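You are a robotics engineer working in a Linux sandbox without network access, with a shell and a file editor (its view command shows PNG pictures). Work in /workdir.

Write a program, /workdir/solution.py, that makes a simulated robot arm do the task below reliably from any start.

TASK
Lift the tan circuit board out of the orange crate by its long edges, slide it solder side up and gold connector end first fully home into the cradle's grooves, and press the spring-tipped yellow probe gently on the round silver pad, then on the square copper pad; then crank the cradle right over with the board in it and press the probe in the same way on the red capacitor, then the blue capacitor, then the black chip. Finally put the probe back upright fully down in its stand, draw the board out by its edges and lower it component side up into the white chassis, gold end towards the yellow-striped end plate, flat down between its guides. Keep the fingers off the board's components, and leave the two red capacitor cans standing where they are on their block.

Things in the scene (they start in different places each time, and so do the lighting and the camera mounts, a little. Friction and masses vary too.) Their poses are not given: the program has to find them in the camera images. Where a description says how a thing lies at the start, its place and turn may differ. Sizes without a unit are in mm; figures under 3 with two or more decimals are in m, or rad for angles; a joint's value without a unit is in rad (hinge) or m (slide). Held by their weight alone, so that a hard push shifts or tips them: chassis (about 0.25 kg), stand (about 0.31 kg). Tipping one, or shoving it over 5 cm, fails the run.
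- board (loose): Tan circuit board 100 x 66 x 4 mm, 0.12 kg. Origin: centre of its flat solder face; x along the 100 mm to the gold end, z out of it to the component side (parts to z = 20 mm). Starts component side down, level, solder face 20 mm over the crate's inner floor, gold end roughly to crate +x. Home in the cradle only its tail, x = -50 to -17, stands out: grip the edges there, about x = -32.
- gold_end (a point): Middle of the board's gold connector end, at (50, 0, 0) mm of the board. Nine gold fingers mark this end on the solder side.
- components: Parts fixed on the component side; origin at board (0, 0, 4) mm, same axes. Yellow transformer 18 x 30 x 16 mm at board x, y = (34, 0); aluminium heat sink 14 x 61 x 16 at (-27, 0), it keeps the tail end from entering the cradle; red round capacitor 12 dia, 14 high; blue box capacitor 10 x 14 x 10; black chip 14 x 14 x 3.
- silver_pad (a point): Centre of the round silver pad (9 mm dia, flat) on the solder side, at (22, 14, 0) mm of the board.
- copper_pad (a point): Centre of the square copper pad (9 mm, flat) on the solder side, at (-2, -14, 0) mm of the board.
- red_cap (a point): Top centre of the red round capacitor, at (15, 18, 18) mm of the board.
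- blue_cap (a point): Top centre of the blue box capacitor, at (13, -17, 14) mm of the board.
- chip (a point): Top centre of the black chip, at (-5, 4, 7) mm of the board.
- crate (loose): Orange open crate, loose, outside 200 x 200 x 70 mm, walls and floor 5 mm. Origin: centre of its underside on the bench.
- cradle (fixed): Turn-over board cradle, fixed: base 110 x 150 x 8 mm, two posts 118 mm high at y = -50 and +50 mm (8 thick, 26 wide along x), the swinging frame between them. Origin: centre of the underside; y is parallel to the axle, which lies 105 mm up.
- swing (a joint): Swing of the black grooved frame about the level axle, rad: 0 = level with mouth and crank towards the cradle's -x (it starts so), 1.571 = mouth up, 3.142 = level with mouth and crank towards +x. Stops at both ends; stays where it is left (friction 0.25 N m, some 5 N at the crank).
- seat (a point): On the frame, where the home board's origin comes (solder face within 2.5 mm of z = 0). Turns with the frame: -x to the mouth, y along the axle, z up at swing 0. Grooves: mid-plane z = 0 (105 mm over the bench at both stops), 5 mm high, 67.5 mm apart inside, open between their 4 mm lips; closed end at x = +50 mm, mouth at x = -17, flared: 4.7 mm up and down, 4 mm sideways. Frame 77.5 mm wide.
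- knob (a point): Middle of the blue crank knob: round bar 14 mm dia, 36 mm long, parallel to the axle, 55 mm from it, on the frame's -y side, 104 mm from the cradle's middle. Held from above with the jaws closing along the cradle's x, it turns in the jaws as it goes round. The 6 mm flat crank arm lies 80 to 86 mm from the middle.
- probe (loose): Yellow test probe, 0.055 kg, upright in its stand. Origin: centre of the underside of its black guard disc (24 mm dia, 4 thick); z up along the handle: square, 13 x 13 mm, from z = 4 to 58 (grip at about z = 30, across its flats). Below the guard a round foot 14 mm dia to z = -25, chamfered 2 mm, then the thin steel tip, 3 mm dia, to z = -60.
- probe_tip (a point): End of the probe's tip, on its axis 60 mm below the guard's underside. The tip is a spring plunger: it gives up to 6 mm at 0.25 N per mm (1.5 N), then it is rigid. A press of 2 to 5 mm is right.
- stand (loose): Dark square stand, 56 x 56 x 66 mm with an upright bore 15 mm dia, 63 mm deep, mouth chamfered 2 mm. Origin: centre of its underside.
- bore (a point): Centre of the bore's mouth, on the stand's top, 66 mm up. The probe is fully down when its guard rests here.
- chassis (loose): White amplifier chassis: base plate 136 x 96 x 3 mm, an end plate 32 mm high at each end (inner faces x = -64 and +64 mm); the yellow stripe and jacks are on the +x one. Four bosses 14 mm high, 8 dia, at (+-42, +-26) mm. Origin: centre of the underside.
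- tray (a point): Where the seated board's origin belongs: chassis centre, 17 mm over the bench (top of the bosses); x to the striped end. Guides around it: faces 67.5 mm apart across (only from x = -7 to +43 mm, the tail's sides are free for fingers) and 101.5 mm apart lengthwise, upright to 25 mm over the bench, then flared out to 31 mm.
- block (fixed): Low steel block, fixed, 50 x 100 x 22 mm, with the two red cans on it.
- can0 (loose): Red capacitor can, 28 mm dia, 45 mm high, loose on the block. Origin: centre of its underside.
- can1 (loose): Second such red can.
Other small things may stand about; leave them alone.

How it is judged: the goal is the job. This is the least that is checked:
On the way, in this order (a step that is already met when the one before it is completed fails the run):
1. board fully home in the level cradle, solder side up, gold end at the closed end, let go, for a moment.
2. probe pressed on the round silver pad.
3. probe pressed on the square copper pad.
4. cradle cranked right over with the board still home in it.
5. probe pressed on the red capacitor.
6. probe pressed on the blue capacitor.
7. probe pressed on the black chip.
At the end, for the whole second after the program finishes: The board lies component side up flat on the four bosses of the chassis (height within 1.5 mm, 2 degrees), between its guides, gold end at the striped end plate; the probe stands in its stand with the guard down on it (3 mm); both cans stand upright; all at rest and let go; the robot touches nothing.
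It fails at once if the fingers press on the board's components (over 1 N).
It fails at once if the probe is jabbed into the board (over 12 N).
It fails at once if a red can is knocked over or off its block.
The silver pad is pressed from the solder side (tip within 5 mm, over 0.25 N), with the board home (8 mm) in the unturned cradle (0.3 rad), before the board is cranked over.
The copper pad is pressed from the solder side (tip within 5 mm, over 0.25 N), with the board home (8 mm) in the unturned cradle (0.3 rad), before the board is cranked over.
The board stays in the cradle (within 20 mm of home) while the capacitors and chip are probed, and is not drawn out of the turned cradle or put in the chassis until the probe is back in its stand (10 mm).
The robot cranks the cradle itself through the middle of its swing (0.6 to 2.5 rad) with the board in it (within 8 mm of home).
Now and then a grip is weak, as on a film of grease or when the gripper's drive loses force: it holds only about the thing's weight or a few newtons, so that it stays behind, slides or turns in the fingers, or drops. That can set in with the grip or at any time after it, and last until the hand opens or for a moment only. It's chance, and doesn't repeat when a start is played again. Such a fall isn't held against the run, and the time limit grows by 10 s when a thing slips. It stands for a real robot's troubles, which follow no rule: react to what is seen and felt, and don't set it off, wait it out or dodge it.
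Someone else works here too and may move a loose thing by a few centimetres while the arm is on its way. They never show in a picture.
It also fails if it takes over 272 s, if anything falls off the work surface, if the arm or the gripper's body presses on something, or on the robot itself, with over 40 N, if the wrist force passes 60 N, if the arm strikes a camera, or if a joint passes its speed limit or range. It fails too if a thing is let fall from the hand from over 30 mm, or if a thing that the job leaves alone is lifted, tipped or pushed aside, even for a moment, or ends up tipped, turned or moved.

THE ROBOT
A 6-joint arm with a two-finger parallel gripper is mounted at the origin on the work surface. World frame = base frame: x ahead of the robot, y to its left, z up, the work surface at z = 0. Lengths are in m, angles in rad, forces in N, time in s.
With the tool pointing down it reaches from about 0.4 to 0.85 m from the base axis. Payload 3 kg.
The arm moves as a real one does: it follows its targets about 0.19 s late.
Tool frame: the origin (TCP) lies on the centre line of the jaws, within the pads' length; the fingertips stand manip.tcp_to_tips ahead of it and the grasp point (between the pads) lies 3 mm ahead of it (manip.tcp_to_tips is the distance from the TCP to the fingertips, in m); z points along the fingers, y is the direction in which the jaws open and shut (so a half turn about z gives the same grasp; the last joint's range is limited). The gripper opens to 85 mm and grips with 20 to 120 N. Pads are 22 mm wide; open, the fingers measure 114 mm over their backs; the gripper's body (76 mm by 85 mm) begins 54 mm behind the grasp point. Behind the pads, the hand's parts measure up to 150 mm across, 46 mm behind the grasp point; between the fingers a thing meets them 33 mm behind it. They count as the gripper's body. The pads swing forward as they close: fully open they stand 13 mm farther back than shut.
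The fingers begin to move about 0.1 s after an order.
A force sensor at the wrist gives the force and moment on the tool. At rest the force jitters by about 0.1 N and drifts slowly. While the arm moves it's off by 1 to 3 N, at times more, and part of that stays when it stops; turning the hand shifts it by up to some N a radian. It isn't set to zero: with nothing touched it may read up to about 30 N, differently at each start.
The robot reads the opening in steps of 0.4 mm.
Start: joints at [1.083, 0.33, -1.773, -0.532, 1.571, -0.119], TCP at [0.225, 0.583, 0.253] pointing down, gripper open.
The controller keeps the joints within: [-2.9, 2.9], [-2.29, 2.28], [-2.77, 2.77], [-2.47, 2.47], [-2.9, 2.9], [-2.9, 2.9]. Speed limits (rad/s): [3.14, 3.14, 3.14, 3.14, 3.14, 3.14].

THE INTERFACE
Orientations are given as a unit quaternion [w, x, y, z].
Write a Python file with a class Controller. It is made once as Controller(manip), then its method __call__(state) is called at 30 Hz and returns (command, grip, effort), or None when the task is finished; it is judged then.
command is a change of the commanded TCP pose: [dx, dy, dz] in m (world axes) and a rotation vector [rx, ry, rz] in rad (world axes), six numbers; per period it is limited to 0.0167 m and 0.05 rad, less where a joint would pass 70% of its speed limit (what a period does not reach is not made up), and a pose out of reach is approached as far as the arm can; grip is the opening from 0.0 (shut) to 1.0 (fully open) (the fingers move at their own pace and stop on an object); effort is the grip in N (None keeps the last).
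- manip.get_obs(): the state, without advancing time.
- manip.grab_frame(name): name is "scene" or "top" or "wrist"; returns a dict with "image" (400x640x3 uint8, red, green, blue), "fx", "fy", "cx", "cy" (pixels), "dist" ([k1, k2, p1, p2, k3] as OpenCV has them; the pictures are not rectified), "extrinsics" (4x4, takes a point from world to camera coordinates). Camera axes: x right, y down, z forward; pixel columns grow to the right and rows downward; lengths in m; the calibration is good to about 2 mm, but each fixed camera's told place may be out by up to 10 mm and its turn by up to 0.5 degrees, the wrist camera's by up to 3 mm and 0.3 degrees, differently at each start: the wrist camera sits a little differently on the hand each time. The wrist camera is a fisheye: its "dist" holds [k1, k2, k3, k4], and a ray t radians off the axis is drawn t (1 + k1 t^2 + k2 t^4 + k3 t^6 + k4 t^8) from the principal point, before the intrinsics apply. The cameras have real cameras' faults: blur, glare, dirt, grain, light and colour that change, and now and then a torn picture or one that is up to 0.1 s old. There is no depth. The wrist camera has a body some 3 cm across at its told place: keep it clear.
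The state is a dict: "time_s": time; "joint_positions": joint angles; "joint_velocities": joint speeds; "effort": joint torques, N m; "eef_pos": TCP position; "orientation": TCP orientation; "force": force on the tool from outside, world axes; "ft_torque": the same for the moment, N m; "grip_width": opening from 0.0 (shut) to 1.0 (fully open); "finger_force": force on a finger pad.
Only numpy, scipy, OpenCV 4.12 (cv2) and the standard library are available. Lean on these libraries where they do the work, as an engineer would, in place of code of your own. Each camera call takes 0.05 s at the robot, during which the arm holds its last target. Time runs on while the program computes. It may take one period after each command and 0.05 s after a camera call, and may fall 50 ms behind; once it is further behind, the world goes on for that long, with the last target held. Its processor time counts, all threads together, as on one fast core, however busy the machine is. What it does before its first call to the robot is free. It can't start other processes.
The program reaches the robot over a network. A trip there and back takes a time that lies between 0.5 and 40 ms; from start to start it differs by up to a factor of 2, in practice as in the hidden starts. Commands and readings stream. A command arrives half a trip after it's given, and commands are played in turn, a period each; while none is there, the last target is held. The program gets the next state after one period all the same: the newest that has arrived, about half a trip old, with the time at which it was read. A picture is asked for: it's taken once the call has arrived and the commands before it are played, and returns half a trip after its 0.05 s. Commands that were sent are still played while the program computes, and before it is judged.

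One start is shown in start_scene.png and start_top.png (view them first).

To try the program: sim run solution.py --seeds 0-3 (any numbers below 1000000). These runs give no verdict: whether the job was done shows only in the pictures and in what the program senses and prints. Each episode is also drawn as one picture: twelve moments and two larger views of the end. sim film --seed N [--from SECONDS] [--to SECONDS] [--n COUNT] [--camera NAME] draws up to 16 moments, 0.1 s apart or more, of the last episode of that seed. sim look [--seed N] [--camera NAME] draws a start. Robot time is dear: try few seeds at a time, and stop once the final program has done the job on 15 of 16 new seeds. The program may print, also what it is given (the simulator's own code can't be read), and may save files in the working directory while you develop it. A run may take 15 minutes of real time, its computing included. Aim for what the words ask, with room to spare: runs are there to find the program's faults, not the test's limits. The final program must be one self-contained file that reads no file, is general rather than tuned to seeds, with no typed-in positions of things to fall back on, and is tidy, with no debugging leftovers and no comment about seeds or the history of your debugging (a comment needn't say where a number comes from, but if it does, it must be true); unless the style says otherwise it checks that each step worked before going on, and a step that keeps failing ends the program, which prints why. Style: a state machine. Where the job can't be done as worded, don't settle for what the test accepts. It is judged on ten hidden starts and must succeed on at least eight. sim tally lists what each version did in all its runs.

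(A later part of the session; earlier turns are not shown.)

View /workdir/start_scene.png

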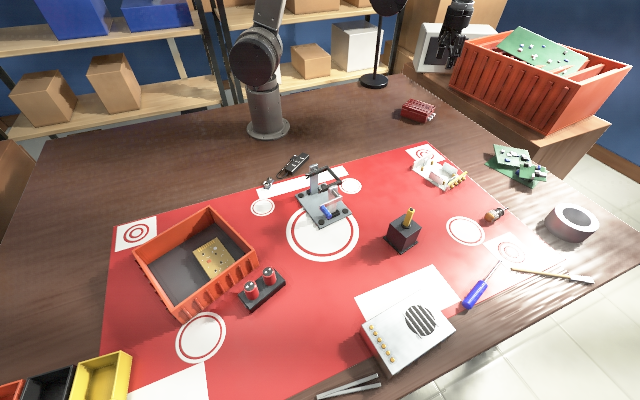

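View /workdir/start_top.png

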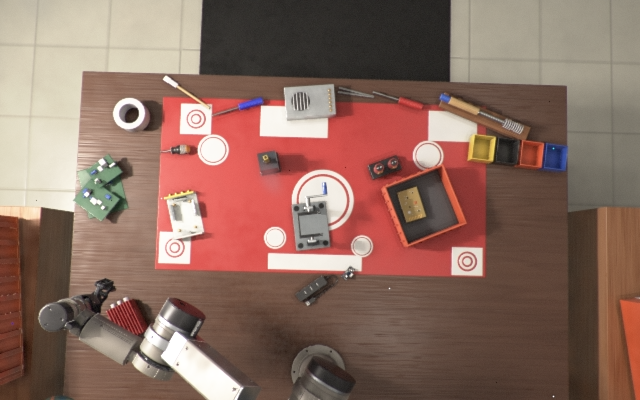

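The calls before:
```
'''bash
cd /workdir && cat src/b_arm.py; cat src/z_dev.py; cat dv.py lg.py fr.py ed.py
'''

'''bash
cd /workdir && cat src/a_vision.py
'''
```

```text


# ------------------------------------------------------------------ motion

FULL_OPENING = 85 * MM
SHOULDER_OFFSET = 0.07419
# Per joint: the fixed pose that leads to it and its axis. The last pose leads on to the TCP.
LINKS = (
    (np.eye(4), (0, 0, 1)),
    (shift(0, SHOULDER_OFFSET, 0.27552), (0, 1, 0)),
    (shift(z=0.3619), (0, -1, 0)),
    (shift(z=0.31484), (0, 1, 0)),
    (shift(z=0.23202) @ turn(z=-np.pi / 2), (0, 0, 1)),
    (turn(y=np.pi / 2), (0, 0, 1)),
)
TOOL = shift(z=0.2049) @ turn(z=np.pi)
JOINT_LIMITS = np.array([2.9, 2.28, 2.77, 2.47, 2.9, 2.9]) - 0.04
REACH = (0.38, 0.84)

# A joint that reverses sticks until its servo's integrator has swung across the friction.
# A short overshoot of the command, of this area (rad s) from rest, swings it across at once.
FRICTION_AREA = np.array([1.28, 1.25, 1.32, 1.28, 0.98, 0.85]) * 1e-3
INTEGRAL_TIME = 0.25
LAG = 7  # periods by which the hand trails its target


def forward(joints):
    """The TCP pose and its Jacobian."""
    T, axes, origins = np.eye(4), [], []
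    for (link, axis), angle in zip(LINKS, joints):
        T = T @ link @ pose(rotvec=np.multiply(axis, angle))
        axes.append(T[:3, :3] @ axis)
        origins.append(T[:3, 3])
    T = T @ TOOL
    return T, np.hstack([np.cross(axes, T[:3, 3] - np.array(origins)), axes]).T


def inverse(goal, joints):
    """Joint angles for a TCP pose, from nearby ones."""
    for _ in range(6):
        T, jacobian = forward(joints)
        error = np.concatenate(gap(T, goal))
        if norm(error) < 1e-7:
            break
        joints = joints + np.clip(np.linalg.lstsq(jacobian, error, rcond=1e-3)[0], -0.3, 0.3)
    return joints


def ease(t):
    return t * t * (3 - 2 * t)


class GripLost(Exception):
    """The fingers have closed on nothing where they held something."""


class Arm:
    """Motion primitives: generators that set the target and yield once per period."""

    def __init__(self):
        self.state = self.target = self.joints = self.sent = None
        self.trim = np.zeros(6)
        self.direction = np.zeros(6)  # of each joint's last motion
        self.idle = np.zeros(6)  # seconds since then
        self.wound = np.zeros(6)  # estimate of the servos' integrators
        self.opening = FULL_OPENING
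        self.effort = 40.0
        self.least_width = None  # below which the held thing has been lost
        self.squeeze = None  # finger force to hold by working the opening, below what the drive offers
        self.forces = deque(maxlen=8)
        self.poses = deque(maxlen=4)
        self.zero = np.zeros(3)

    def update(self, state):
        self.state = state
        rotvec = Rotation.from_quat(state["orientation"], scalar_first=True).as_rotvec()
        self.poses.append(pose(state["eef_pos"], rotvec))
        self.forces.append(np.array(state["force"]))
        if self.target is None:
            self.joints = self.sent = np.array(state["joint_positions"])
            self.target = forward(self.joints)[0]

    def command(self):
        """This period's pose change, within the robot's limits and with friction fed forward."""
        joints = inverse(self.target, self.joints)
        self.lean(joints - self.joints)
        self.joints = joints
        moving = self.idle < 0.7
        boost = moving * (self.direction * FRICTION_AREA - self.wound) / INTEGRAL_TIME
        error = ~moving * (joints - self.state["joint_positions"])
        self.wound = np.clip(self.wound + (boost + error) * PERIOD, -FRICTION_AREA, FRICTION_AREA)
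        self.idle += PERIOD
        change = joints + self.trim + boost - self.sent
        before, jacobian = forward(self.sent)
        twist = jacobian @ change
        excess = max(1, norm(twist[:3]) / 0.016, norm(twist[3:]) / 0.048, np.abs(change).max() / 0.068)
        self.sent = self.sent + change / excess
        return np.concatenate(gap(before, forward(self.sent)[0]))

    def lean(self, motion):
        moves = np.abs(motion) > 1e-5
        self.direction[moves], self.idle[moves] = np.sign(motion[moves]), 0.0

    @property
    def hand(self):
        return self.poses[-1]

    @property
    def width(self):
        return self.state["grip_width"] * FULL_OPENING

    def force(self, periods=2):
        return np.mean(list(self.forces)[-periods:], axis=0) - self.zero

    def tare(self):
        self.zero = np.mean(list(self.forces)[-6:], axis=0)

    @staticmethod
    def base_angle(T):
        return np.arctan2(T[1, 3], T[0, 3]) - np.arcsin(SHOULDER_OFFSET / max(norm(T[:2, 3]), 0.1))

    @staticmethod
    def heading(T):
        """The hand's yaw, taken from the jaws' axis, which stays level when the hand is pitched."""
        return np.arctan2(T[0, 1], -T[1, 1])

    def wrist_angle(self, T):
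        return wrap(self.base_angle(T) - self.heading(T))

    def wrist_travel(self, T):
        return abs(self.wrist_angle(T) - self.wrist_angle(self.target))

    def can_reach(self, T):
        joints = np.array([self.base_angle(T), 0.4, -1.8, -0.63, np.pi / 2, self.wrist_angle(T)])
        joints = inverse(T, inverse(T, joints))
        return close_to(forward(joints)[0], T, MM, DEG) and np.all(np.abs(joints) < JOINT_LIMITS)

    def tick(self):
        yield
        if self.squeeze:
            self.opening = max(0.0, self.opening + 0.008 * MM * (self.state["finger_force"] - self.squeeze))
        if self.least_width and self.width < self.least_width:
            self.least_width = None
            raise GripLost

    def wait(self, seconds):
        for _ in range(round(seconds / PERIOD)):
            yield from self.tick()

    def path(self, goal, speed):
        """Poses from the target to the goal: round the base, and turning the way the wrist allows."""
        start = self.target
        spin = (self.base_angle(goal) - self.wrist_angle(goal)) - (self.base_angle(start) - self.wrist_angle(start))
        tilt = gap(turn(z=spin) @ start, goal)[1]
        a, b = (np.array([norm(T[:2, 3]), np.arctan2(T[1, 3], T[0, 3]), T[2, 3]]) for T in (start, goal))
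        distance = norm((b - a) * (1, max(a[0], b[0]), 1))
        seconds = 1.5 * max(distance / speed, abs(spin) / 1.35, norm(tilt) / 0.8, self.wrist_travel(goal) / 1.9)
        count = int(max(seconds, np.sqrt(6 * distance / 1.5), 0.1) / PERIOD) + 1
        for u in ease(np.arange(1, count + 1) / count):
            radius, bearing, height = a + u * (b - a)
            T = turn(*(u * tilt)) @ turn(z=u * spin) @ start
            T[:3, 3] = radius * np.cos(bearing), radius * np.sin(bearing), height
            yield T

    def move(self, goal, speed=0.4, limit=np.inf):
        """Moves to the goal; stops and returns False if the force on the hand passes the limit."""
        for self.target in self.path(goal, speed):
            yield from self.tick()
            if norm(self.force()) > limit:
                self.halt()
                return False
        return True

    def halt(self):
        self.target = self.hand

    def rest(self):
        """Waits until the hand is still."""
        yield from self.wait(0.25)
        for _ in range(45):
            if close_to(self.poses[0], self.hand, 0.25 * MM, 1e-3):
                break
            yield from self.tick()

    def settle(self, tolerance=0.5 * MM):
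        """In free space: waits until the hand is on its target, trimming a lasting error, and zeroes the force."""
        yield from self.rest()
        for period in range(1, 55):
            if close_to(self.hand, self.target, tolerance, 0.3 * DEG):
                break
            if period % 22 == 0:
                error = self.joints - self.state["joint_positions"]
                self.trim += error
                self.lean(error * (np.abs(error) > 3e-4))
            yield from self.tick()
        self.tare()

    def follow(self, poses, stop, give=0.25 * MM):
        """Follows poses, giving way sideways (m/s per N). Returns whether the stop force ended it."""
        offset, last = np.zeros(3), self.target
        steps = deque(maxlen=LAG)
        for T in chain(poses, [None] * (LAG + 1)):
            if T is not None:
                steps.append(T[:3, 3] - last[:3, 3])
                last = T
            direction = steps[0] / max(norm(steps[0]), 1e-9)
            force = self.force()
            against = -force @ direction
            sideways = force + against * direction
            if against > stop or norm(sideways) > 32:
                self.halt()
                return True
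            offset += give * PERIOD * sideways * max(0.0, 1 - 1.5 / max(norm(sideways), 1e-6))
            self.target = shift(*offset) @ last
            yield from self.tick()
        return False

    def push(self, move, speed, stop, give=0.25 * MM):
        """Follows a straight line."""
        count = int(norm(move) / speed / PERIOD) + 1
        line = [shift(*(np.asarray(move) * (i + 1) / count)) @ self.target for i in range(count)]
        return (yield from self.follow(line, stop, give))

    def jaws(self, opening):
        """Moves the fingers and waits until they stop."""
        self.opening, self.least_width, self.squeeze = opening, None, None
        widths = deque([np.inf], maxlen=5)
        yield from self.wait(0.2)
        for _ in range(60):
            widths.append(self.width)
            if np.ptp(widths) < 0.3 * MM:
                break
            yield from self.tick()

    def grasp(self, width, effort):
        """Closes the fingers; returns whether they hold something of the width.

        They are sent only just past it, so that they cannot snap onto something else if it slips out.
        """
        self.effort = effort
        yield from self.jaws(width - 3.5 * MM)
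        if abs(self.width - width) < 3 * MM:
            self.least_width = width - 3 * MM
        return bool(self.least_width)


import pickle as _pk, time as _tm, traceback as _tb, sys as _sys
np.set_printoptions(precision=2, suppress=True, linewidth=160)
_Base, _fit, _search = Controller, fit, search
_calls = []
def _show(T): return '(%.1f %.1f %.1f r %s)' % (*(T[:3, 3] * 1e3), np.round(Rotation.from_matrix(T[:3, :3]).as_euler('xyz') / DEG, 1))
def fit(views, parts, T, *a, **k):
    r = _fit(views, parts, T, *a, **k)
    _calls.append((next(n for n in (_sys._getframe(k).f_code.co_name for k in range(1, 7)) if n not in ('<genexpr>', 'best_of', 'best_fit', 'fit')), [v.index for v in views], [tuple(p) for p in parts], T, tuple(r), [np.packbits(v.blocked) for v in views], [v.extrinsics for v in views]))
    return r
_vinit = View.__init__
def _vi(self, frame, *a, **k):
    _vinit(self, frame, *a, **k); self.index = frame.get('index')
View.__init__ = _vi
class _Manip:
    def __init__(s, m, c): s.m = m; s.c = c; s.tcp_to_tips = m.tcp_to_tips
    def get_obs(s): return s.m.get_obs()
    def grab_frame(s, n):
        f = dict(s.m.grab_frame(n)); c = s.c; f['index'] = len(c.frames)
        c.frames.append(dict(name=n, f=f, t=c.arm.state['time_s'], hand=c.arm.hand, width=c.arm.width, mount=c.mount, held=c.held, who=_sys._getframe(2).f_code.co_name, cradle=c.cradle, swing=c.swing))
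        return f
class Controller(_Base):
    def __init__(s, m):
        s.frames = []; s.log = []; s.said = []; super().__init__(_Manip(m, s))
    def say(s, t): s.said.append((s.arm.state['time_s'], t)); super().say(t)
    def __call__(s, st):
        try: r = super().__call__(st)
        except Exception: print(_tb.format_exc()); r = None
        s.log.append((st['time_s'], s.arm.hand, s.arm.target, np.array(st['force']), s.arm.zero, np.array(st['ft_torque']), s.arm.width, st['finger_force'], np.array(st["joint_positions"]), s.arm.joints, s.arm.sent, np.array(st["effort"])))
        if not hasattr(s, 'tag'): s.tag = 'data/run_%d' % (_tm.time_ns() // 1000 % 10**10); print(s.tag); s.saved = 0; s.savedn = 0; s.savedc = 0; s.savedl = 0
        if r is None or len(s.frames) > s.savedn or len(s.log) - s.savedl > 15:
            with open(s.tag + '.pkl', 'ab') as f: _pk.dump((s.frames[s.savedn:], _calls[s.savedc:], s.log[s.savedl:], s.said[s.saved:]), f)
            s.savedn, s.savedc, s.savedl, s.saved = len(s.frames), len(_calls), len(s.log), len(s.said)
        return r
import pickle,glob,time,sys
exec(open('src/a_vision.py').read())
np.set_printoptions(precision=2,suppress=True,linewidth=160)
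def show(T): return '(%.1f %.1f %.1f yaw %.2f)'%(*(T[:3,3]*1e3),yaw_of(T)/DEG)
def draw(view,frame,parts,T,k=3,crop=True):
    e=find_edges(view,parts,T,3)
    im=cv2.resize(frame['image'][...,::-1],None,fx=k,fy=k,interpolation=cv2.INTER_CUBIC)
    for p,n,o,s in zip(e.pixels,e.normals,e.offsets,e.strengths):
        cv2.circle(im,tuple(np.int32((p+.5)*k)),2,(0,255,0) if s>EDGE_STRENGTH and abs(o)<1.5 else (255,0,255),-1)
    if crop and len(e.pixels):
        c=np.int32((e.pixels.min(0)+e.pixels.max(0))/2*k); im=cv2.getRectSubPix(im,(800,660),tuple(map(float,c)))
    return im
def tile(ims,n=2,name='m.png'):
    ims=list(ims)
    while len(ims)%n: ims.append(ims[0]*0)
    cv2.imwrite(name,np.vstack([np.hstack(ims[i:i+n]) for i in range(0,len(ims),n)]))
def load(p):
    out=[[],[],[],[]]
    with open(p if '/' in str(p) else 'data/run_%s.pkl'%p,'rb') as f:
        while True:
            try: c=pickle.load(f)
            except EOFError: return out
            for o,x in zip(out,c): o+=x
def full(T): return '(%.1f %.1f %.1f r %s)' % (*(T[:3, 3] * 1e3), np.round(Rotation.from_matrix(T[:3, :3]).as_euler('xyz') / DEG, 2))
def view_of(fr,c,k=0):
    v=View(fr[c[1][k]]['f']); v.blocked=np.unpackbits(c[5][k]).reshape(400,640); v.extrinsics=c[6][k]; return v
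def label(im,t): cv2.putText(im,t,(5,18),0,0.6,(0,255,255),2); return im
def fk(q): return turn(z=q[0])@shift(0,0.07419,0.27552)@turn(y=q[1])@shift(z=0.3619)@turn(y=-q[2])@shift(z=0.31484)@turn(y=q[3])@shift(z=0.23202)@turn(z=q[4]-np.pi/2)@turn(y=np.pi/2)@shift(z=0.2049)@turn(z=q[5]+np.pi)
def ik(T,q):
    q=q.copy()
    for _ in range(3):
        F=fk(q);J=np.array([np.r_[gap(F,fk(q+1e-6*e))]/1e-6 for e in np.eye(6)]).T
        q+=np.linalg.solve(J,np.r_[gap(F,T)])
    return q
def plot(t,series,name='m.png',W=1800,Hh=230):
    ims=[]
    for title,ys,lim in series:
        im=np.full((Hh,W,3),255,np.uint8); X=(t-t[0])/(t[-1]-t[0])*(W-1)
        st=1 if t[-1]-t[0]<40 else 5
        for s in range(int(t[0])+1,int(t[-1])+1):
            if s%st==0: x=int((s-t[0])/(t[-1]-t[0])*W); cv2.line(im,(x,0),(x,Hh),(230,230,230)); cv2.putText(im,str(s),(x,Hh-3),0,.4,(0,0,0))
        for f in (-.5,0,.5): cv2.line(im,(0,int(Hh/2*(1-f))),(W,int(Hh/2*(1-f))),(200,200,200))
        for y,c in zip(ys,[(0,0,220),(0,150,0),(220,0,0),(0,0,0)]): cv2.polylines(im,[np.int32(np.c_[X,Hh/2*(1-np.clip(y/lim,-1,1))]*8)],False,c,1,cv2.LINE_AA,3)
        cv2.putText(im,'%s +-%g'%(title,lim),(5,15),0,.5,(0,0,0)); im[-1]=0; ims.append(im)
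    cv2.imwrite(name,np.vstack(ims))
exec(open('dv.py').read())
fr,calls,log,said=load(sys.argv[1]); a,b,k=map(float,sys.argv[2:5]); C=fr[-1]['cradle']; R=C[:3,:3]
for l in [l for l in log if a<=l[0]<=b][::int(k)]:
    t,H,T,F,Z,M,w,ff,q=l[:9]
    print('%.2f'%t,'pos',(inv(C)@H)[:3,3]*1e3,'err',(T[:3,3]-H[:3,3])@R*1e3,'F',(F-Z)@R,'M',np.round(M@R*1000).astype(int),'w %.1f ff %.1f'%(w*1e3,ff))
exec(open('dv.py').read())
fr,calls,log,said=load(sys.argv[1]); sel=eval(sys.argv[2]) if len(sys.argv)>2 else range(len(fr)); k=float(sys.argv[3]) if len(sys.argv)>3 else 0.6
tile([label(cv2.resize(fr[i]['f']['image'][...,::-1],None,fx=k,fy=k,interpolation=cv2.INTER_AREA),'%d %.1f %s'%(i,fr[i]['t'],fr[i]['who'])) for i in sel],max(1,int(3.05/k)))
def sub(s,a,b):
    assert a in s,a
    return s.replace(a,b)
def between(s,a,b,new):
    i=s.index(a);j=s.index(b,i) if b else len(s);return s[:i]+new+s[j:]
```

```text
"""Tests a circuit board in a turn-over cradle and fits it into its chassis.

The file has four layers: geometry and part models, vision (a coarse search on
plan views, then edge fitting), arm motion, and the job's state machine.
Units are m, rad, N and s; the part models are written in mm.
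"""
from collections import Counter, deque, namedtuple
from functools import reduce
from itertools import chain, product

import cv2
import numpy as np
from scipy.optimize import least_squares
from scipy.spatial.transform import Rotation

cv2.setNumThreads(1)

MM = 1e-3
DEG = np.pi / 180
PERIOD = 1 / 30


# ---------------------------------------------------------------- geometry

def pose(xyz=(0, 0, 0), rotvec=(0, 0, 0)):
    T = np.eye(4)
    T[:3, :3] = cv2.Rodrigues(np.array(rotvec, float))[0]
    T[:3, 3] = xyz
    return T


def shift(x=0.0, y=0.0, z=0.0):
    return pose((x, y, z))


def turn(x=0.0, y=0.0, z=0.0):
    return pose(rotvec=(x, y, z))


def upright(xyz, yaw):
    return pose(xyz, (0, 0, yaw))


FLIP = turn(x=np.pi)


def downward(xyz, yaw):
    return upright(xyz, yaw) @ FLIP


def inv(T):
    return np.linalg.inv(T)


def apply(T, points):
    return np.asarray(points) @ T[:3, :3].T + T[:3, 3]


def yaw_of(T):
    return np.arctan2(T[1, 0], T[0, 0])


def wrap(angle):
    return (angle + np.pi) % (2 * np.pi) - np.pi


def gap(A, B):
    """World translation and rotation vector that take pose A to pose B."""
    return B[:3, 3] - A[:3, 3], Rotation.from_matrix(B[:3, :3] @ A[:3, :3].T).as_rotvec()


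def close_to(A, B, distance, angle):
    move, rotvec = gap(A, B)
    return np.linalg.norm(move) < distance and np.linalg.norm(rotvec) < angle


norm = np.linalg.norm


# ------------------------------------------------------------- part models

# A cue is a mix of red, green and blue in which a part is brighter than its surroundings.
YELLOW, PALE, RED, GREY, BLUE = (0, 1, -1), (0, -1, 1), (1, -1, 0), (-1, 0.5, 0.5), (-0.5, -0.5, 1)
DARK, DIM, BRIGHT, WARM = (-1, 0, 0), (-0.35, 0, 0), (0, 0.6, 0), (0.7, 0, -0.7)

# A convex piece of a thing; without cues it only hides what lies behind it.
Part = namedtuple("Part", "corners cues")
# Outlines that the coarse search expects at a height, and the contrast that counts as clear.
Mark = namedtuple("Mark", "parts height contrast cues")


def prism(outline, z, *cues):
    return Part(np.array([(x, y, c) for x, y in outline for c in z]) * MM, cues)


def box(x, y, z, *cues):
    return prism([(a, b) for a in x for b in y], z, *cues)


def rod(x, y, z, diameter, *cues):
    angles = np.linspace(0, 2 * np.pi, 16, endpoint=False)
    return prism(np.c_[np.cos(angles), np.sin(angles)] * 0.505 * diameter + (x, y), z, *cues)


def placed(T, parts):
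    return [Part(apply(T, p.corners), p.cues) for p in parts]


def mark(parts, height, contrast, *cues):
    return Mark(parts, height, contrast, cues or parts[0].cues)


SIDES = (-1, 1)

SLAB = box((-50, 50), (-33, 33), (0, 4), YELLOW, BRIGHT)
PADS = [rod(22, 14, (-0.1, 0), 9, PALE), box((-6.5, 2.5), (-18.5, -9.5), (-0.1, 0), RED)]
COMPONENTS = [box((8, 18), (-24, -10), (4, 14), BLUE), box((-12, 2), (-3, 11), (4, 7), DARK),
              box((25, 43), (-15, 15), (19, 20), BRIGHT), rod(15, 18, (4, 18), 12, PALE)]
BULKY = [box((-34, -20), (-30.5, 30.5), (4, 20)), box((25.5, 42.5), (-14.5, 14.5), (4, 19))]
BOARD = [SLAB] + PADS + COMPONENTS + BULKY

CRATE_FLOOR = box((-95, 95), (-95, 95), (4.9, 5), GREY)
CRATE_WALLS = [box((-104, 104), (s * 95, s * 104), (0, 70)) for s in SIDES]
CRATE_WALLS += placed(turn(z=np.pi / 2), CRATE_WALLS)
BLOCK = box((-25, 25), (-50, 50), (0, 22), DARK)
CANS = box((-25, 25), (-50, 50), (0, 67))

AXLE_HEIGHT = 105 * MM
CRANK_RADIUS = 55 * MM
KNOB_Y = -104 * MM
SEAT_X = -18 * MM  # from the axle to the home board's origin
RAILS = [box((-22, 36.8), (s * 29.75, s * 38.75), (-5.5, 5.5), DARK) for s in SIDES]
RAILS.append(box((32, 36.8), (-38.75, 38.75), (-5.5, 5.5), DARK))
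FLARES = [box((-35, -22), (s * 29, s * 42), (-9, 9)) for s in SIDES]
KNOB = placed(turn(x=np.pi / 2), [rod(-55, 0, (86, 122), 14, BLUE)])
CRANK = [box((-62, 8), (-86, -80), (-7.6, 7.6)), box((-7, 7), (-80, -39), (-7, 7)), box((-7, 7), (39, 56), (-7, 7))]
FRAME = RAILS + FLARES + KNOB + CRANK
CRADLE_BASE = box((-55, 55), (-75, 75), (0, 8), GREY)
BOLTS = [rod(sx * 40, sy * 60, (8, 12), 18, DARK) for sx in SIDES for sy in SIDES]
POSTS = [box((-14, 14), (s * 45, s * 55), (8, 118)) for s in SIDES]
POSTS += [box((-21, 21), (s * 42, s * 58), (8, 17)) for s in SIDES]
CRADLE = BOLTS + POSTS + placed(shift(z=AXLE_HEIGHT), FRAME)

STAND_HEIGHT = 66 * MM
STAND_TOP = box((-28, 28), (-28, 28), (65.9, 66), GREY, DIM)
STAND_FOOT = box((-33, 33), (-33, 33), (0, 4), GREY, DIM)
STAND = [STAND_TOP, box((-27.5, 27.5), (-27.5, 27.5), (4, 65)), STAND_FOOT]
BORE = rod(0, 0, (66, 66.1), 16, DARK)
HANDLE = prism([(sx * a, sy * b) for a, b in ((6.5, 5.6), (5.6, 6.5)) for sx in SIDES for sy in SIDES],
               (4, 58), YELLOW, WARM)
GUARD = rod(0, 0, (0, 4), 24, DARK)
FOOT = rod(0, 0, (-24, 0), 14, YELLOW)
PROBE_TOP = [HANDLE, rod(0, 0, (58, 60), 8.3, PALE)]
PROBE = PROBE_TOP + [GUARD, FOOT]
LYING = turn(y=-np.pi / 2)  # the probe on its side, tip towards +x

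STRIPE = box((63.5, 68.5), (-48, 48), (30, 33), YELLOW)
BOSSES = [rod(sx * 42, sy * 26, (10, 17), 8, YELLOW) for sx in SIDES for sy in SIDES]
PLATE = box((-68, 68), (-48, 48), (0, 3), BRIGHT)
CHASSIS = [STRIPE, PLATE, box((-68, -64), (-48, 48), (3, 32))] + BOSSES
CHASSIS_WALLS = [box((s * 50, s * 68), (-48, 48), (0, 33)) for s in SIDES] + [box((-7, 43), (-40, 40), (0, 31))]

CRATE_MARKS = [mark([CRATE_FLOOR], 0.040, 50, DARK)]
CRADLE_MARKS = [mark([CRADLE_BASE], 0.008, 40), mark(BOLTS, 0.012, 25), mark(RAILS, 0.110, 25), mark(KNOB, 0.108, 40)]
STAND_MARKS = [mark([STAND_TOP], 0.066, 35), mark([STAND_FOOT], 0.002, 35)]
PROBE_MARKS = [mark([HANDLE], 0.124, 35, YELLOW), mark([HANDLE], 0.072, 35, YELLOW)]
CHASSIS_MARKS = [mark([PLATE], 0.010, 30), mark([STRIPE], 0.030, 35), mark(BOSSES, 0.015, 15)]


def tips_ahead(opening):
    """How far the fingertips stand ahead of the TCP; the pads swing back as they open."""
    return 22 * MM - 13 * MM * (max(opening, 0) / (85 * MM)) ** 2.3


def finger_parts(opening, sides=SIDES):
    """The pads, the fingers, their links and the palm, in the tool frame."""
    half, tip = opening / 2 / MM, tips_ahead(opening) / MM
    parts = [box((-33, 33), (-43, 43), (-90, -78))]
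    for s in sides:
        links = [box((-20, 20), (s * (half + 3), s * (half + 45)), (tip - 60, tip - 46)),
                 box((-20, 20), (s * 8, s * 65), (-85, -80))]
        parts += [box((-11.5, 11.5), (s * (half + 1), s * (half + 9)), (tip - 38, tip + 0.5)),
                  box((-14, 14), (s * (half + 2), s * (half + 20)), (tip - 56, tip - 30)),
                  Part(np.vstack([link.corners for link in links]), ())]
    return parts


def hand_points(opening):
    """Points on the outside of the fingers, knuckles, body and camera, in the tool frame."""
    half, tip = opening / 2 / MM, tips_ahead(opening) / MM
    rings = ((11, half, tip), (11, half + 8, tip), (14, half + 15, tip - 36), (15, half + 23, tip - 42),
             (15, half + 32.5, tip - 48), (38, 43, -51), (20, 65, -75), (45, 45, -150), (55, 55, -230))
    points = [(u * x, s * y, z) for x, y, z in rings for u in (-1, 0, 1) for s in SIDES]
    return np.array(points + [(85, 20, -110)]) * MM


def clearance(points, obstacles):
    """Least distance of points from (upright pose, box) obstacles, each reaching down to the bench."""
    least = np.inf
    for T, part in obstacles:
        local = apply(inv(T), points)
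        low, high = part.corners.min(axis=0), part.corners.max(axis=0)
        least = min(least, np.c_[local - high, (low - local)[:, :2]].max(axis=1).min())
    return least


# ------------------------------------------------------------------ vision

class View:
    """One picture with its calibration, and the parts (in the world) known to block it."""

    def __init__(self, frame, mount=np.eye(4), blockers=()):
        image = frame["image"].astype(np.float32)
        gain = 200 / max(np.percentile(image[::8, ::8].max(axis=2), 90), 50)
        self.image = cv2.GaussianBlur(image * np.float32(gain), (0, 0), 0.8)
        self.K = np.array([[frame["fx"], 0, frame["cx"]], [0, frame["fy"], frame["cy"]], [0, 0, 1.0]])
        self.dist = np.array(frame["dist"], float)
        self.lens = cv2.fisheye if len(self.dist) == 4 else cv2
        self.extrinsics = mount @ frame["extrinsics"]
        self.cues = {}
        self.blocked = np.zeros(self.image.shape[:2], np.uint8)
        self.block(blockers)

    def block(self, parts):
        for part in parts:
            outline = self.outline(part, self.extrinsics, 25)
            if outline:
                cv2.fillPoly(self.blocked, [np.int32(outline[1].round())], 1)

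    def cue(self, mix):
        if mix not in self.cues:
            self.cues[mix] = cv2.transform(self.image, np.array([mix], np.float32))
        return self.cues[mix]

    def pixels(self, camera_points):
        zero = np.zeros(3)
        points = np.ascontiguousarray(camera_points, float)[None]
        return self.lens.projectPoints(points, zero, zero, self.K, self.dist)[0].reshape(-1, 2)

    def outline(self, part, to_camera, spacing):
        """Points on a part's silhouette: in its own frame, in pixels, and their outward normals.

        Every side's first corner is among them, with a zero normal.
        """
        seen = apply(to_camera, part.corners)
        if seen[:, 2].min() < 0.01:
            return None
        flat = seen[:, :2] / seen[:, 2:]
        start = cv2.convexHull(flat.astype(np.float32), returnPoints=False).ravel()
        end = np.roll(start, -1)
        counts = np.clip(norm(flat[end] - flat[start], axis=1) * self.K[0, 0] // spacing, 1, 60).astype(int)
        side = np.repeat(np.arange(len(start)), counts + 1)
        along = np.concatenate([np.r_[0, (np.arange(n) + 0.5) / n] for n in counts])
        step = (part.corners[end] - part.corners[start])[side]
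        points = part.corners[start][side] + along[:, None] * step
        pixels, ahead = np.split(self.pixels(apply(to_camera, np.vstack([points, points + 0.01 * step]))), 2)
        tangent = (ahead - pixels) / (norm(ahead - pixels, axis=1, keepdims=True) + 1e-9)
        return points, pixels, tangent[:, ::-1] * (1, -1) * (along > 0)[:, None]

    def plan(self, cue, height, corner, cell, size):
        """A cue on the level plane at a height (columns along x, rows along y); NaN where it is out of view."""
        plane = np.array([[cell, 0, corner[0]], [0, cell, corner[1]], [0, 0, height], [0, 0, 1]])
        maps = self.lens.initUndistortRectifyMap(
            self.K, self.dist, inv((self.extrinsics @ plane)[:3]), np.eye(3), size, cv2.CV_32FC1)
        hidden = cv2.remap(self.blocked, *maps, cv2.INTER_NEAREST, borderValue=1)
        return np.where(hidden, np.float32("nan"), cv2.remap(self.cue(cue), *maps, cv2.INTER_LINEAR))


def sample(image, pixels, interpolation=cv2.INTER_LINEAR, outside=0):
    grid = np.float32(pixels).reshape(len(pixels), -1, 2)
    values = cv2.remap(image, grid, None, interpolation, borderValue=outside)
    return values.reshape(pixels.shape[:-1])


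def rim_pairs(parts, rim):
    """Pairs of plan points just inside and just outside the outline of the parts."""
    hulls = [cv2.convexHull(np.float32(p.corners[:, :2] / MM)) for p in parts]
    pairs = []
    for hull in hulls:
        corners = hull[:, 0].astype(float)
        sides = np.roll(corners, -1, axis=0) - corners
        lengths = norm(sides, axis=1)
        ends = np.cumsum(lengths)
        depth = min(rim / MM, min(cv2.minAreaRect(hull)[1]) / 2)
        count = int(np.clip(ends[-1] / 8, 6, 24))
        for s in (np.arange(count) + 0.5) / count * ends[-1]:
            i = np.searchsorted(ends, s)
            point = corners[i] + sides[i] * (1 - (ends[i] - s) / lengths[i])
            normal = np.array([sides[i, 1], -sides[i, 0]]) / lengths[i]
            outer = point + normal * rim / MM
            if all(cv2.pointPolygonTest(h, tuple(outer), False) < 0 for h in hulls):
                pairs.append((point - normal * depth, outer))
    return np.array(pairs) * MM


def search(view, marks, centre, span, yaws, cell, allowed=None):
    """Best (score, upright pose) within span of the centre; a score of 1 means every mark is clear."""
    pairs = [rim_pairs(m.parts, 1.6 * cell) for m in marks]
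    margin = int(max(norm(p, axis=2).max() for p in pairs) / cell) + 2
    nx, ny = 2 * (np.broadcast_to(span, 2) / cell).astype(int) + 1
    first = np.asarray(centre[:2]) - np.array([nx // 2, ny // 2]) * cell
    size = (int(nx + 2 * margin), int(ny + 2 * margin))
    plans = [[view.plan(cue, m.height, first - margin * cell, cell, size) / m.contrast for cue in m.cues]
             for m in marks]
    x, y = np.meshgrid(first[0] + cell * np.arange(nx), first[1] + cell * np.arange(ny))
    barred = np.zeros(x.shape, np.float32) if allowed is None else np.float32(~allowed(x, y))
    best = (-np.inf, None)
    for yaw in yaws:
        score = np.zeros_like(barred)
        for layers, points in zip(plans, pairs):
            total = np.zeros_like(score)
            for (i, j), (k, m) in np.round(points @ turn(z=yaw)[:2, :2].T / cell).astype(int) + margin:
                step = reduce(np.maximum, (p[j:j + ny, i:i + nx] - p[m:m + ny, k:k + nx] for p in layers))
                cv2.patchNaNs(step, 0)
                total += step.clip(-1, 1, out=step)
            score += np.sqrt(np.maximum(total / len(points), 0))
        score = (score / len(marks)) ** 2 - barred
        peak = np.unravel_index(np.argmax(score), score.shape)
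        if score[peak] > best[0]:
            best = (float(score[peak]), upright((x[peak], y[peak], 0), yaw))
    return best


Edges = namedtuple("Edges", "points pixels normals offsets strengths")
EDGE_STRENGTH = 2.5  # grey levels per pixel


def find_edges(view, parts, T, reach, spacing=5):
    """Looks for the picture's edges within reach (pixels) of the visible silhouettes of the parts."""
    to_camera = view.extrinsics @ T
    facing = np.sign(inv(to_camera)[2, 3])
    parts = sorted(parts, key=lambda p: (facing * p.corners[:, 2]).max())
    outlines = [view.outline(p, to_camera, spacing) for p in parts]
    labels = np.zeros(view.blocked.shape, np.uint8)
    for label, outline in enumerate(outlines, 1):
        if outline:
            cv2.fillPoly(labels, [np.int32(outline[1] * 8)], label, shift=3)
    labels[view.blocked > 0] = 255
    steps = np.arange(-reach - 2, reach + 3)
    found = [(np.zeros((0, 3)), np.zeros((0, 2)), np.zeros((0, 2)), np.zeros(0), np.zeros(0))]
    for label, (part, outline) in enumerate(zip(parts, outlines), 1):
        if not (part.cues and outline):
            continue
        points, pixels, normals = outline
        behind = [0] + [i for i, p in enumerate(parts[:label - 1], 1) if p.cues[:1] != part.cues[:1]]
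        inside, outside, beyond = (sample(labels, pixels + d * normals, cv2.INTER_NEAREST, 255) for d in (-1.5, 2, 4))
        keep = normals.any(axis=1) & (inside == label) & np.isin(outside, behind) & (beyond != 255)
        if not keep.any():
            continue
        points, pixels, normals = points[keep], pixels[keep], normals[keep]
        line = pixels[:, None] + steps[:, None] * normals[:, None]
        tangent = normals[:, None, ::-1] * (1, -1)
        profiles = np.array([sum(sample(view.cue(cue), line + d * tangent) for d in (-1.5, 0, 1.5)) / 3
                             for cue in part.cues])
        clear = sample(view.blocked, line, cv2.INTER_NEAREST, 1) == 0
        slope = (profiles[..., :-2] - profiles[..., 2:]).max(axis=0) / 2 * (clear[:, :-2] & clear[:, 2:])
        left, middle, right = slope[:, :-2], slope[:, 1:-1], slope[:, 2:]
        peaks = middle * ((middle >= left) & (middle > right))
        best = np.arange(len(points)), np.argmax(peaks * (1 - 0.5 * (steps[2:-2] / reach) ** 2), axis=1)
        fraction = (left - right)[best] / np.minimum(2 * (left - 2 * middle + right)[best], -1e-6)
        found.append((points, pixels, normals, steps[2:-2][best[1]] + np.clip(fraction, -0.5, 0.5), peaks[best]))
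    return Edges(*(np.concatenate(column) for column in zip(*found)))


# The result of a fit: the share of the expected edge points that were found, and their number.
Fit = namedtuple("Fit", "pose share count mount")

# How far a fit may be expected to move a thing, along and about its own axes.
ON_BENCH = (0.02, 0.02, 0, 0, 0, 0.3)
LOOSE = (0.02, 0.02, 0.02, 0.3, 0.3, 0.3)
FIXED_MOUNT = (0,) * 6


def fit(views, parts, T, freedom, reaches=(8, 4, 3), mount_freedom=FIXED_MOUNT, spacing=5):
    """Moves a thing (and, if it is free, the camera on its mount) until its edges match the pictures."""
    scales = np.r_[freedom, mount_freedom, 0.7]  # the last: pixels by which blur and glare swell a part
    free = scales > 0
    told = [v.extrinsics for v in views]

    def unpack(x):
        values = np.zeros(13)
        values[free] = x * scales[free]
        return T @ pose(values[:3], values[3:6]), pose(values[6:9], values[9:12]), values[12]

    def residuals(x, matches):
        thing, mount, swell = unpack(x)
        errors = [np.sum((v.pixels(apply(mount @ E @ thing, points)) - targets) * normals, axis=1) + swell
                  for v, E, points, targets, normals in matches]
        errors = np.concatenate(errors)
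        return np.r_[np.sign(errors) * np.sqrt(np.log1p((errors / softness) ** 2)), x]

    x = np.zeros(free.sum())
    share = count = 0
    for reach in (*reaches, None):
        thing, mount, swell = unpack(x)
        for view, E in zip(views, told):
            view.extrinsics = mount @ E
        edges = [find_edges(view, parts, thing, reach or 3, spacing) for view in views]
        strong = [e.strengths > EDGE_STRENGTH for e in edges]
        if reach is None:
            count = sum(int(np.sum(s & (np.abs(e.offsets - swell) < 1.5))) for e, s in zip(edges, strong))
            share = count / max(1, sum(map(len, strong)))
        elif sum(s.sum() for s in strong) >= 10:
            matches = [(v, E, e.points[s], (e.pixels + e.offsets[:, None] * e.normals)[s], e.normals[s])
                       for v, E, e, s in zip(views, told, edges, strong) if s.any()]
            softness = reach / 4
            x = least_squares(residuals, x, args=(matches,), method="lm", xtol=1e-3, ftol=1e-3).x
    return Fit(thing, share, count, mount)


def best_of(fits):
    return max(fits, key=lambda found: found.count * found.share)


def best_fit(views, parts, guesses, freedom, reaches=(12, 6, 3), spacing=5):
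    return best_of(fit(views, parts, T, freedom, reaches, spacing=spacing) for T in guesses)


def contrast_of(view, parts, T):
    """How much the parts stand out from their rims at a pose, in grey levels."""
    total = 0.0
    for part in parts:
        _, pixels, normals = view.outline(part, view.extrinsics @ T, 3)
        middle = pixels.mean(axis=0)
        inner, outer = (sample(view.cue(part.cues[0]), middle + k * (pixels - middle)) for k in (0.5, 1.5))
        total += np.median(inner) - np.median(outer)
    return total
```

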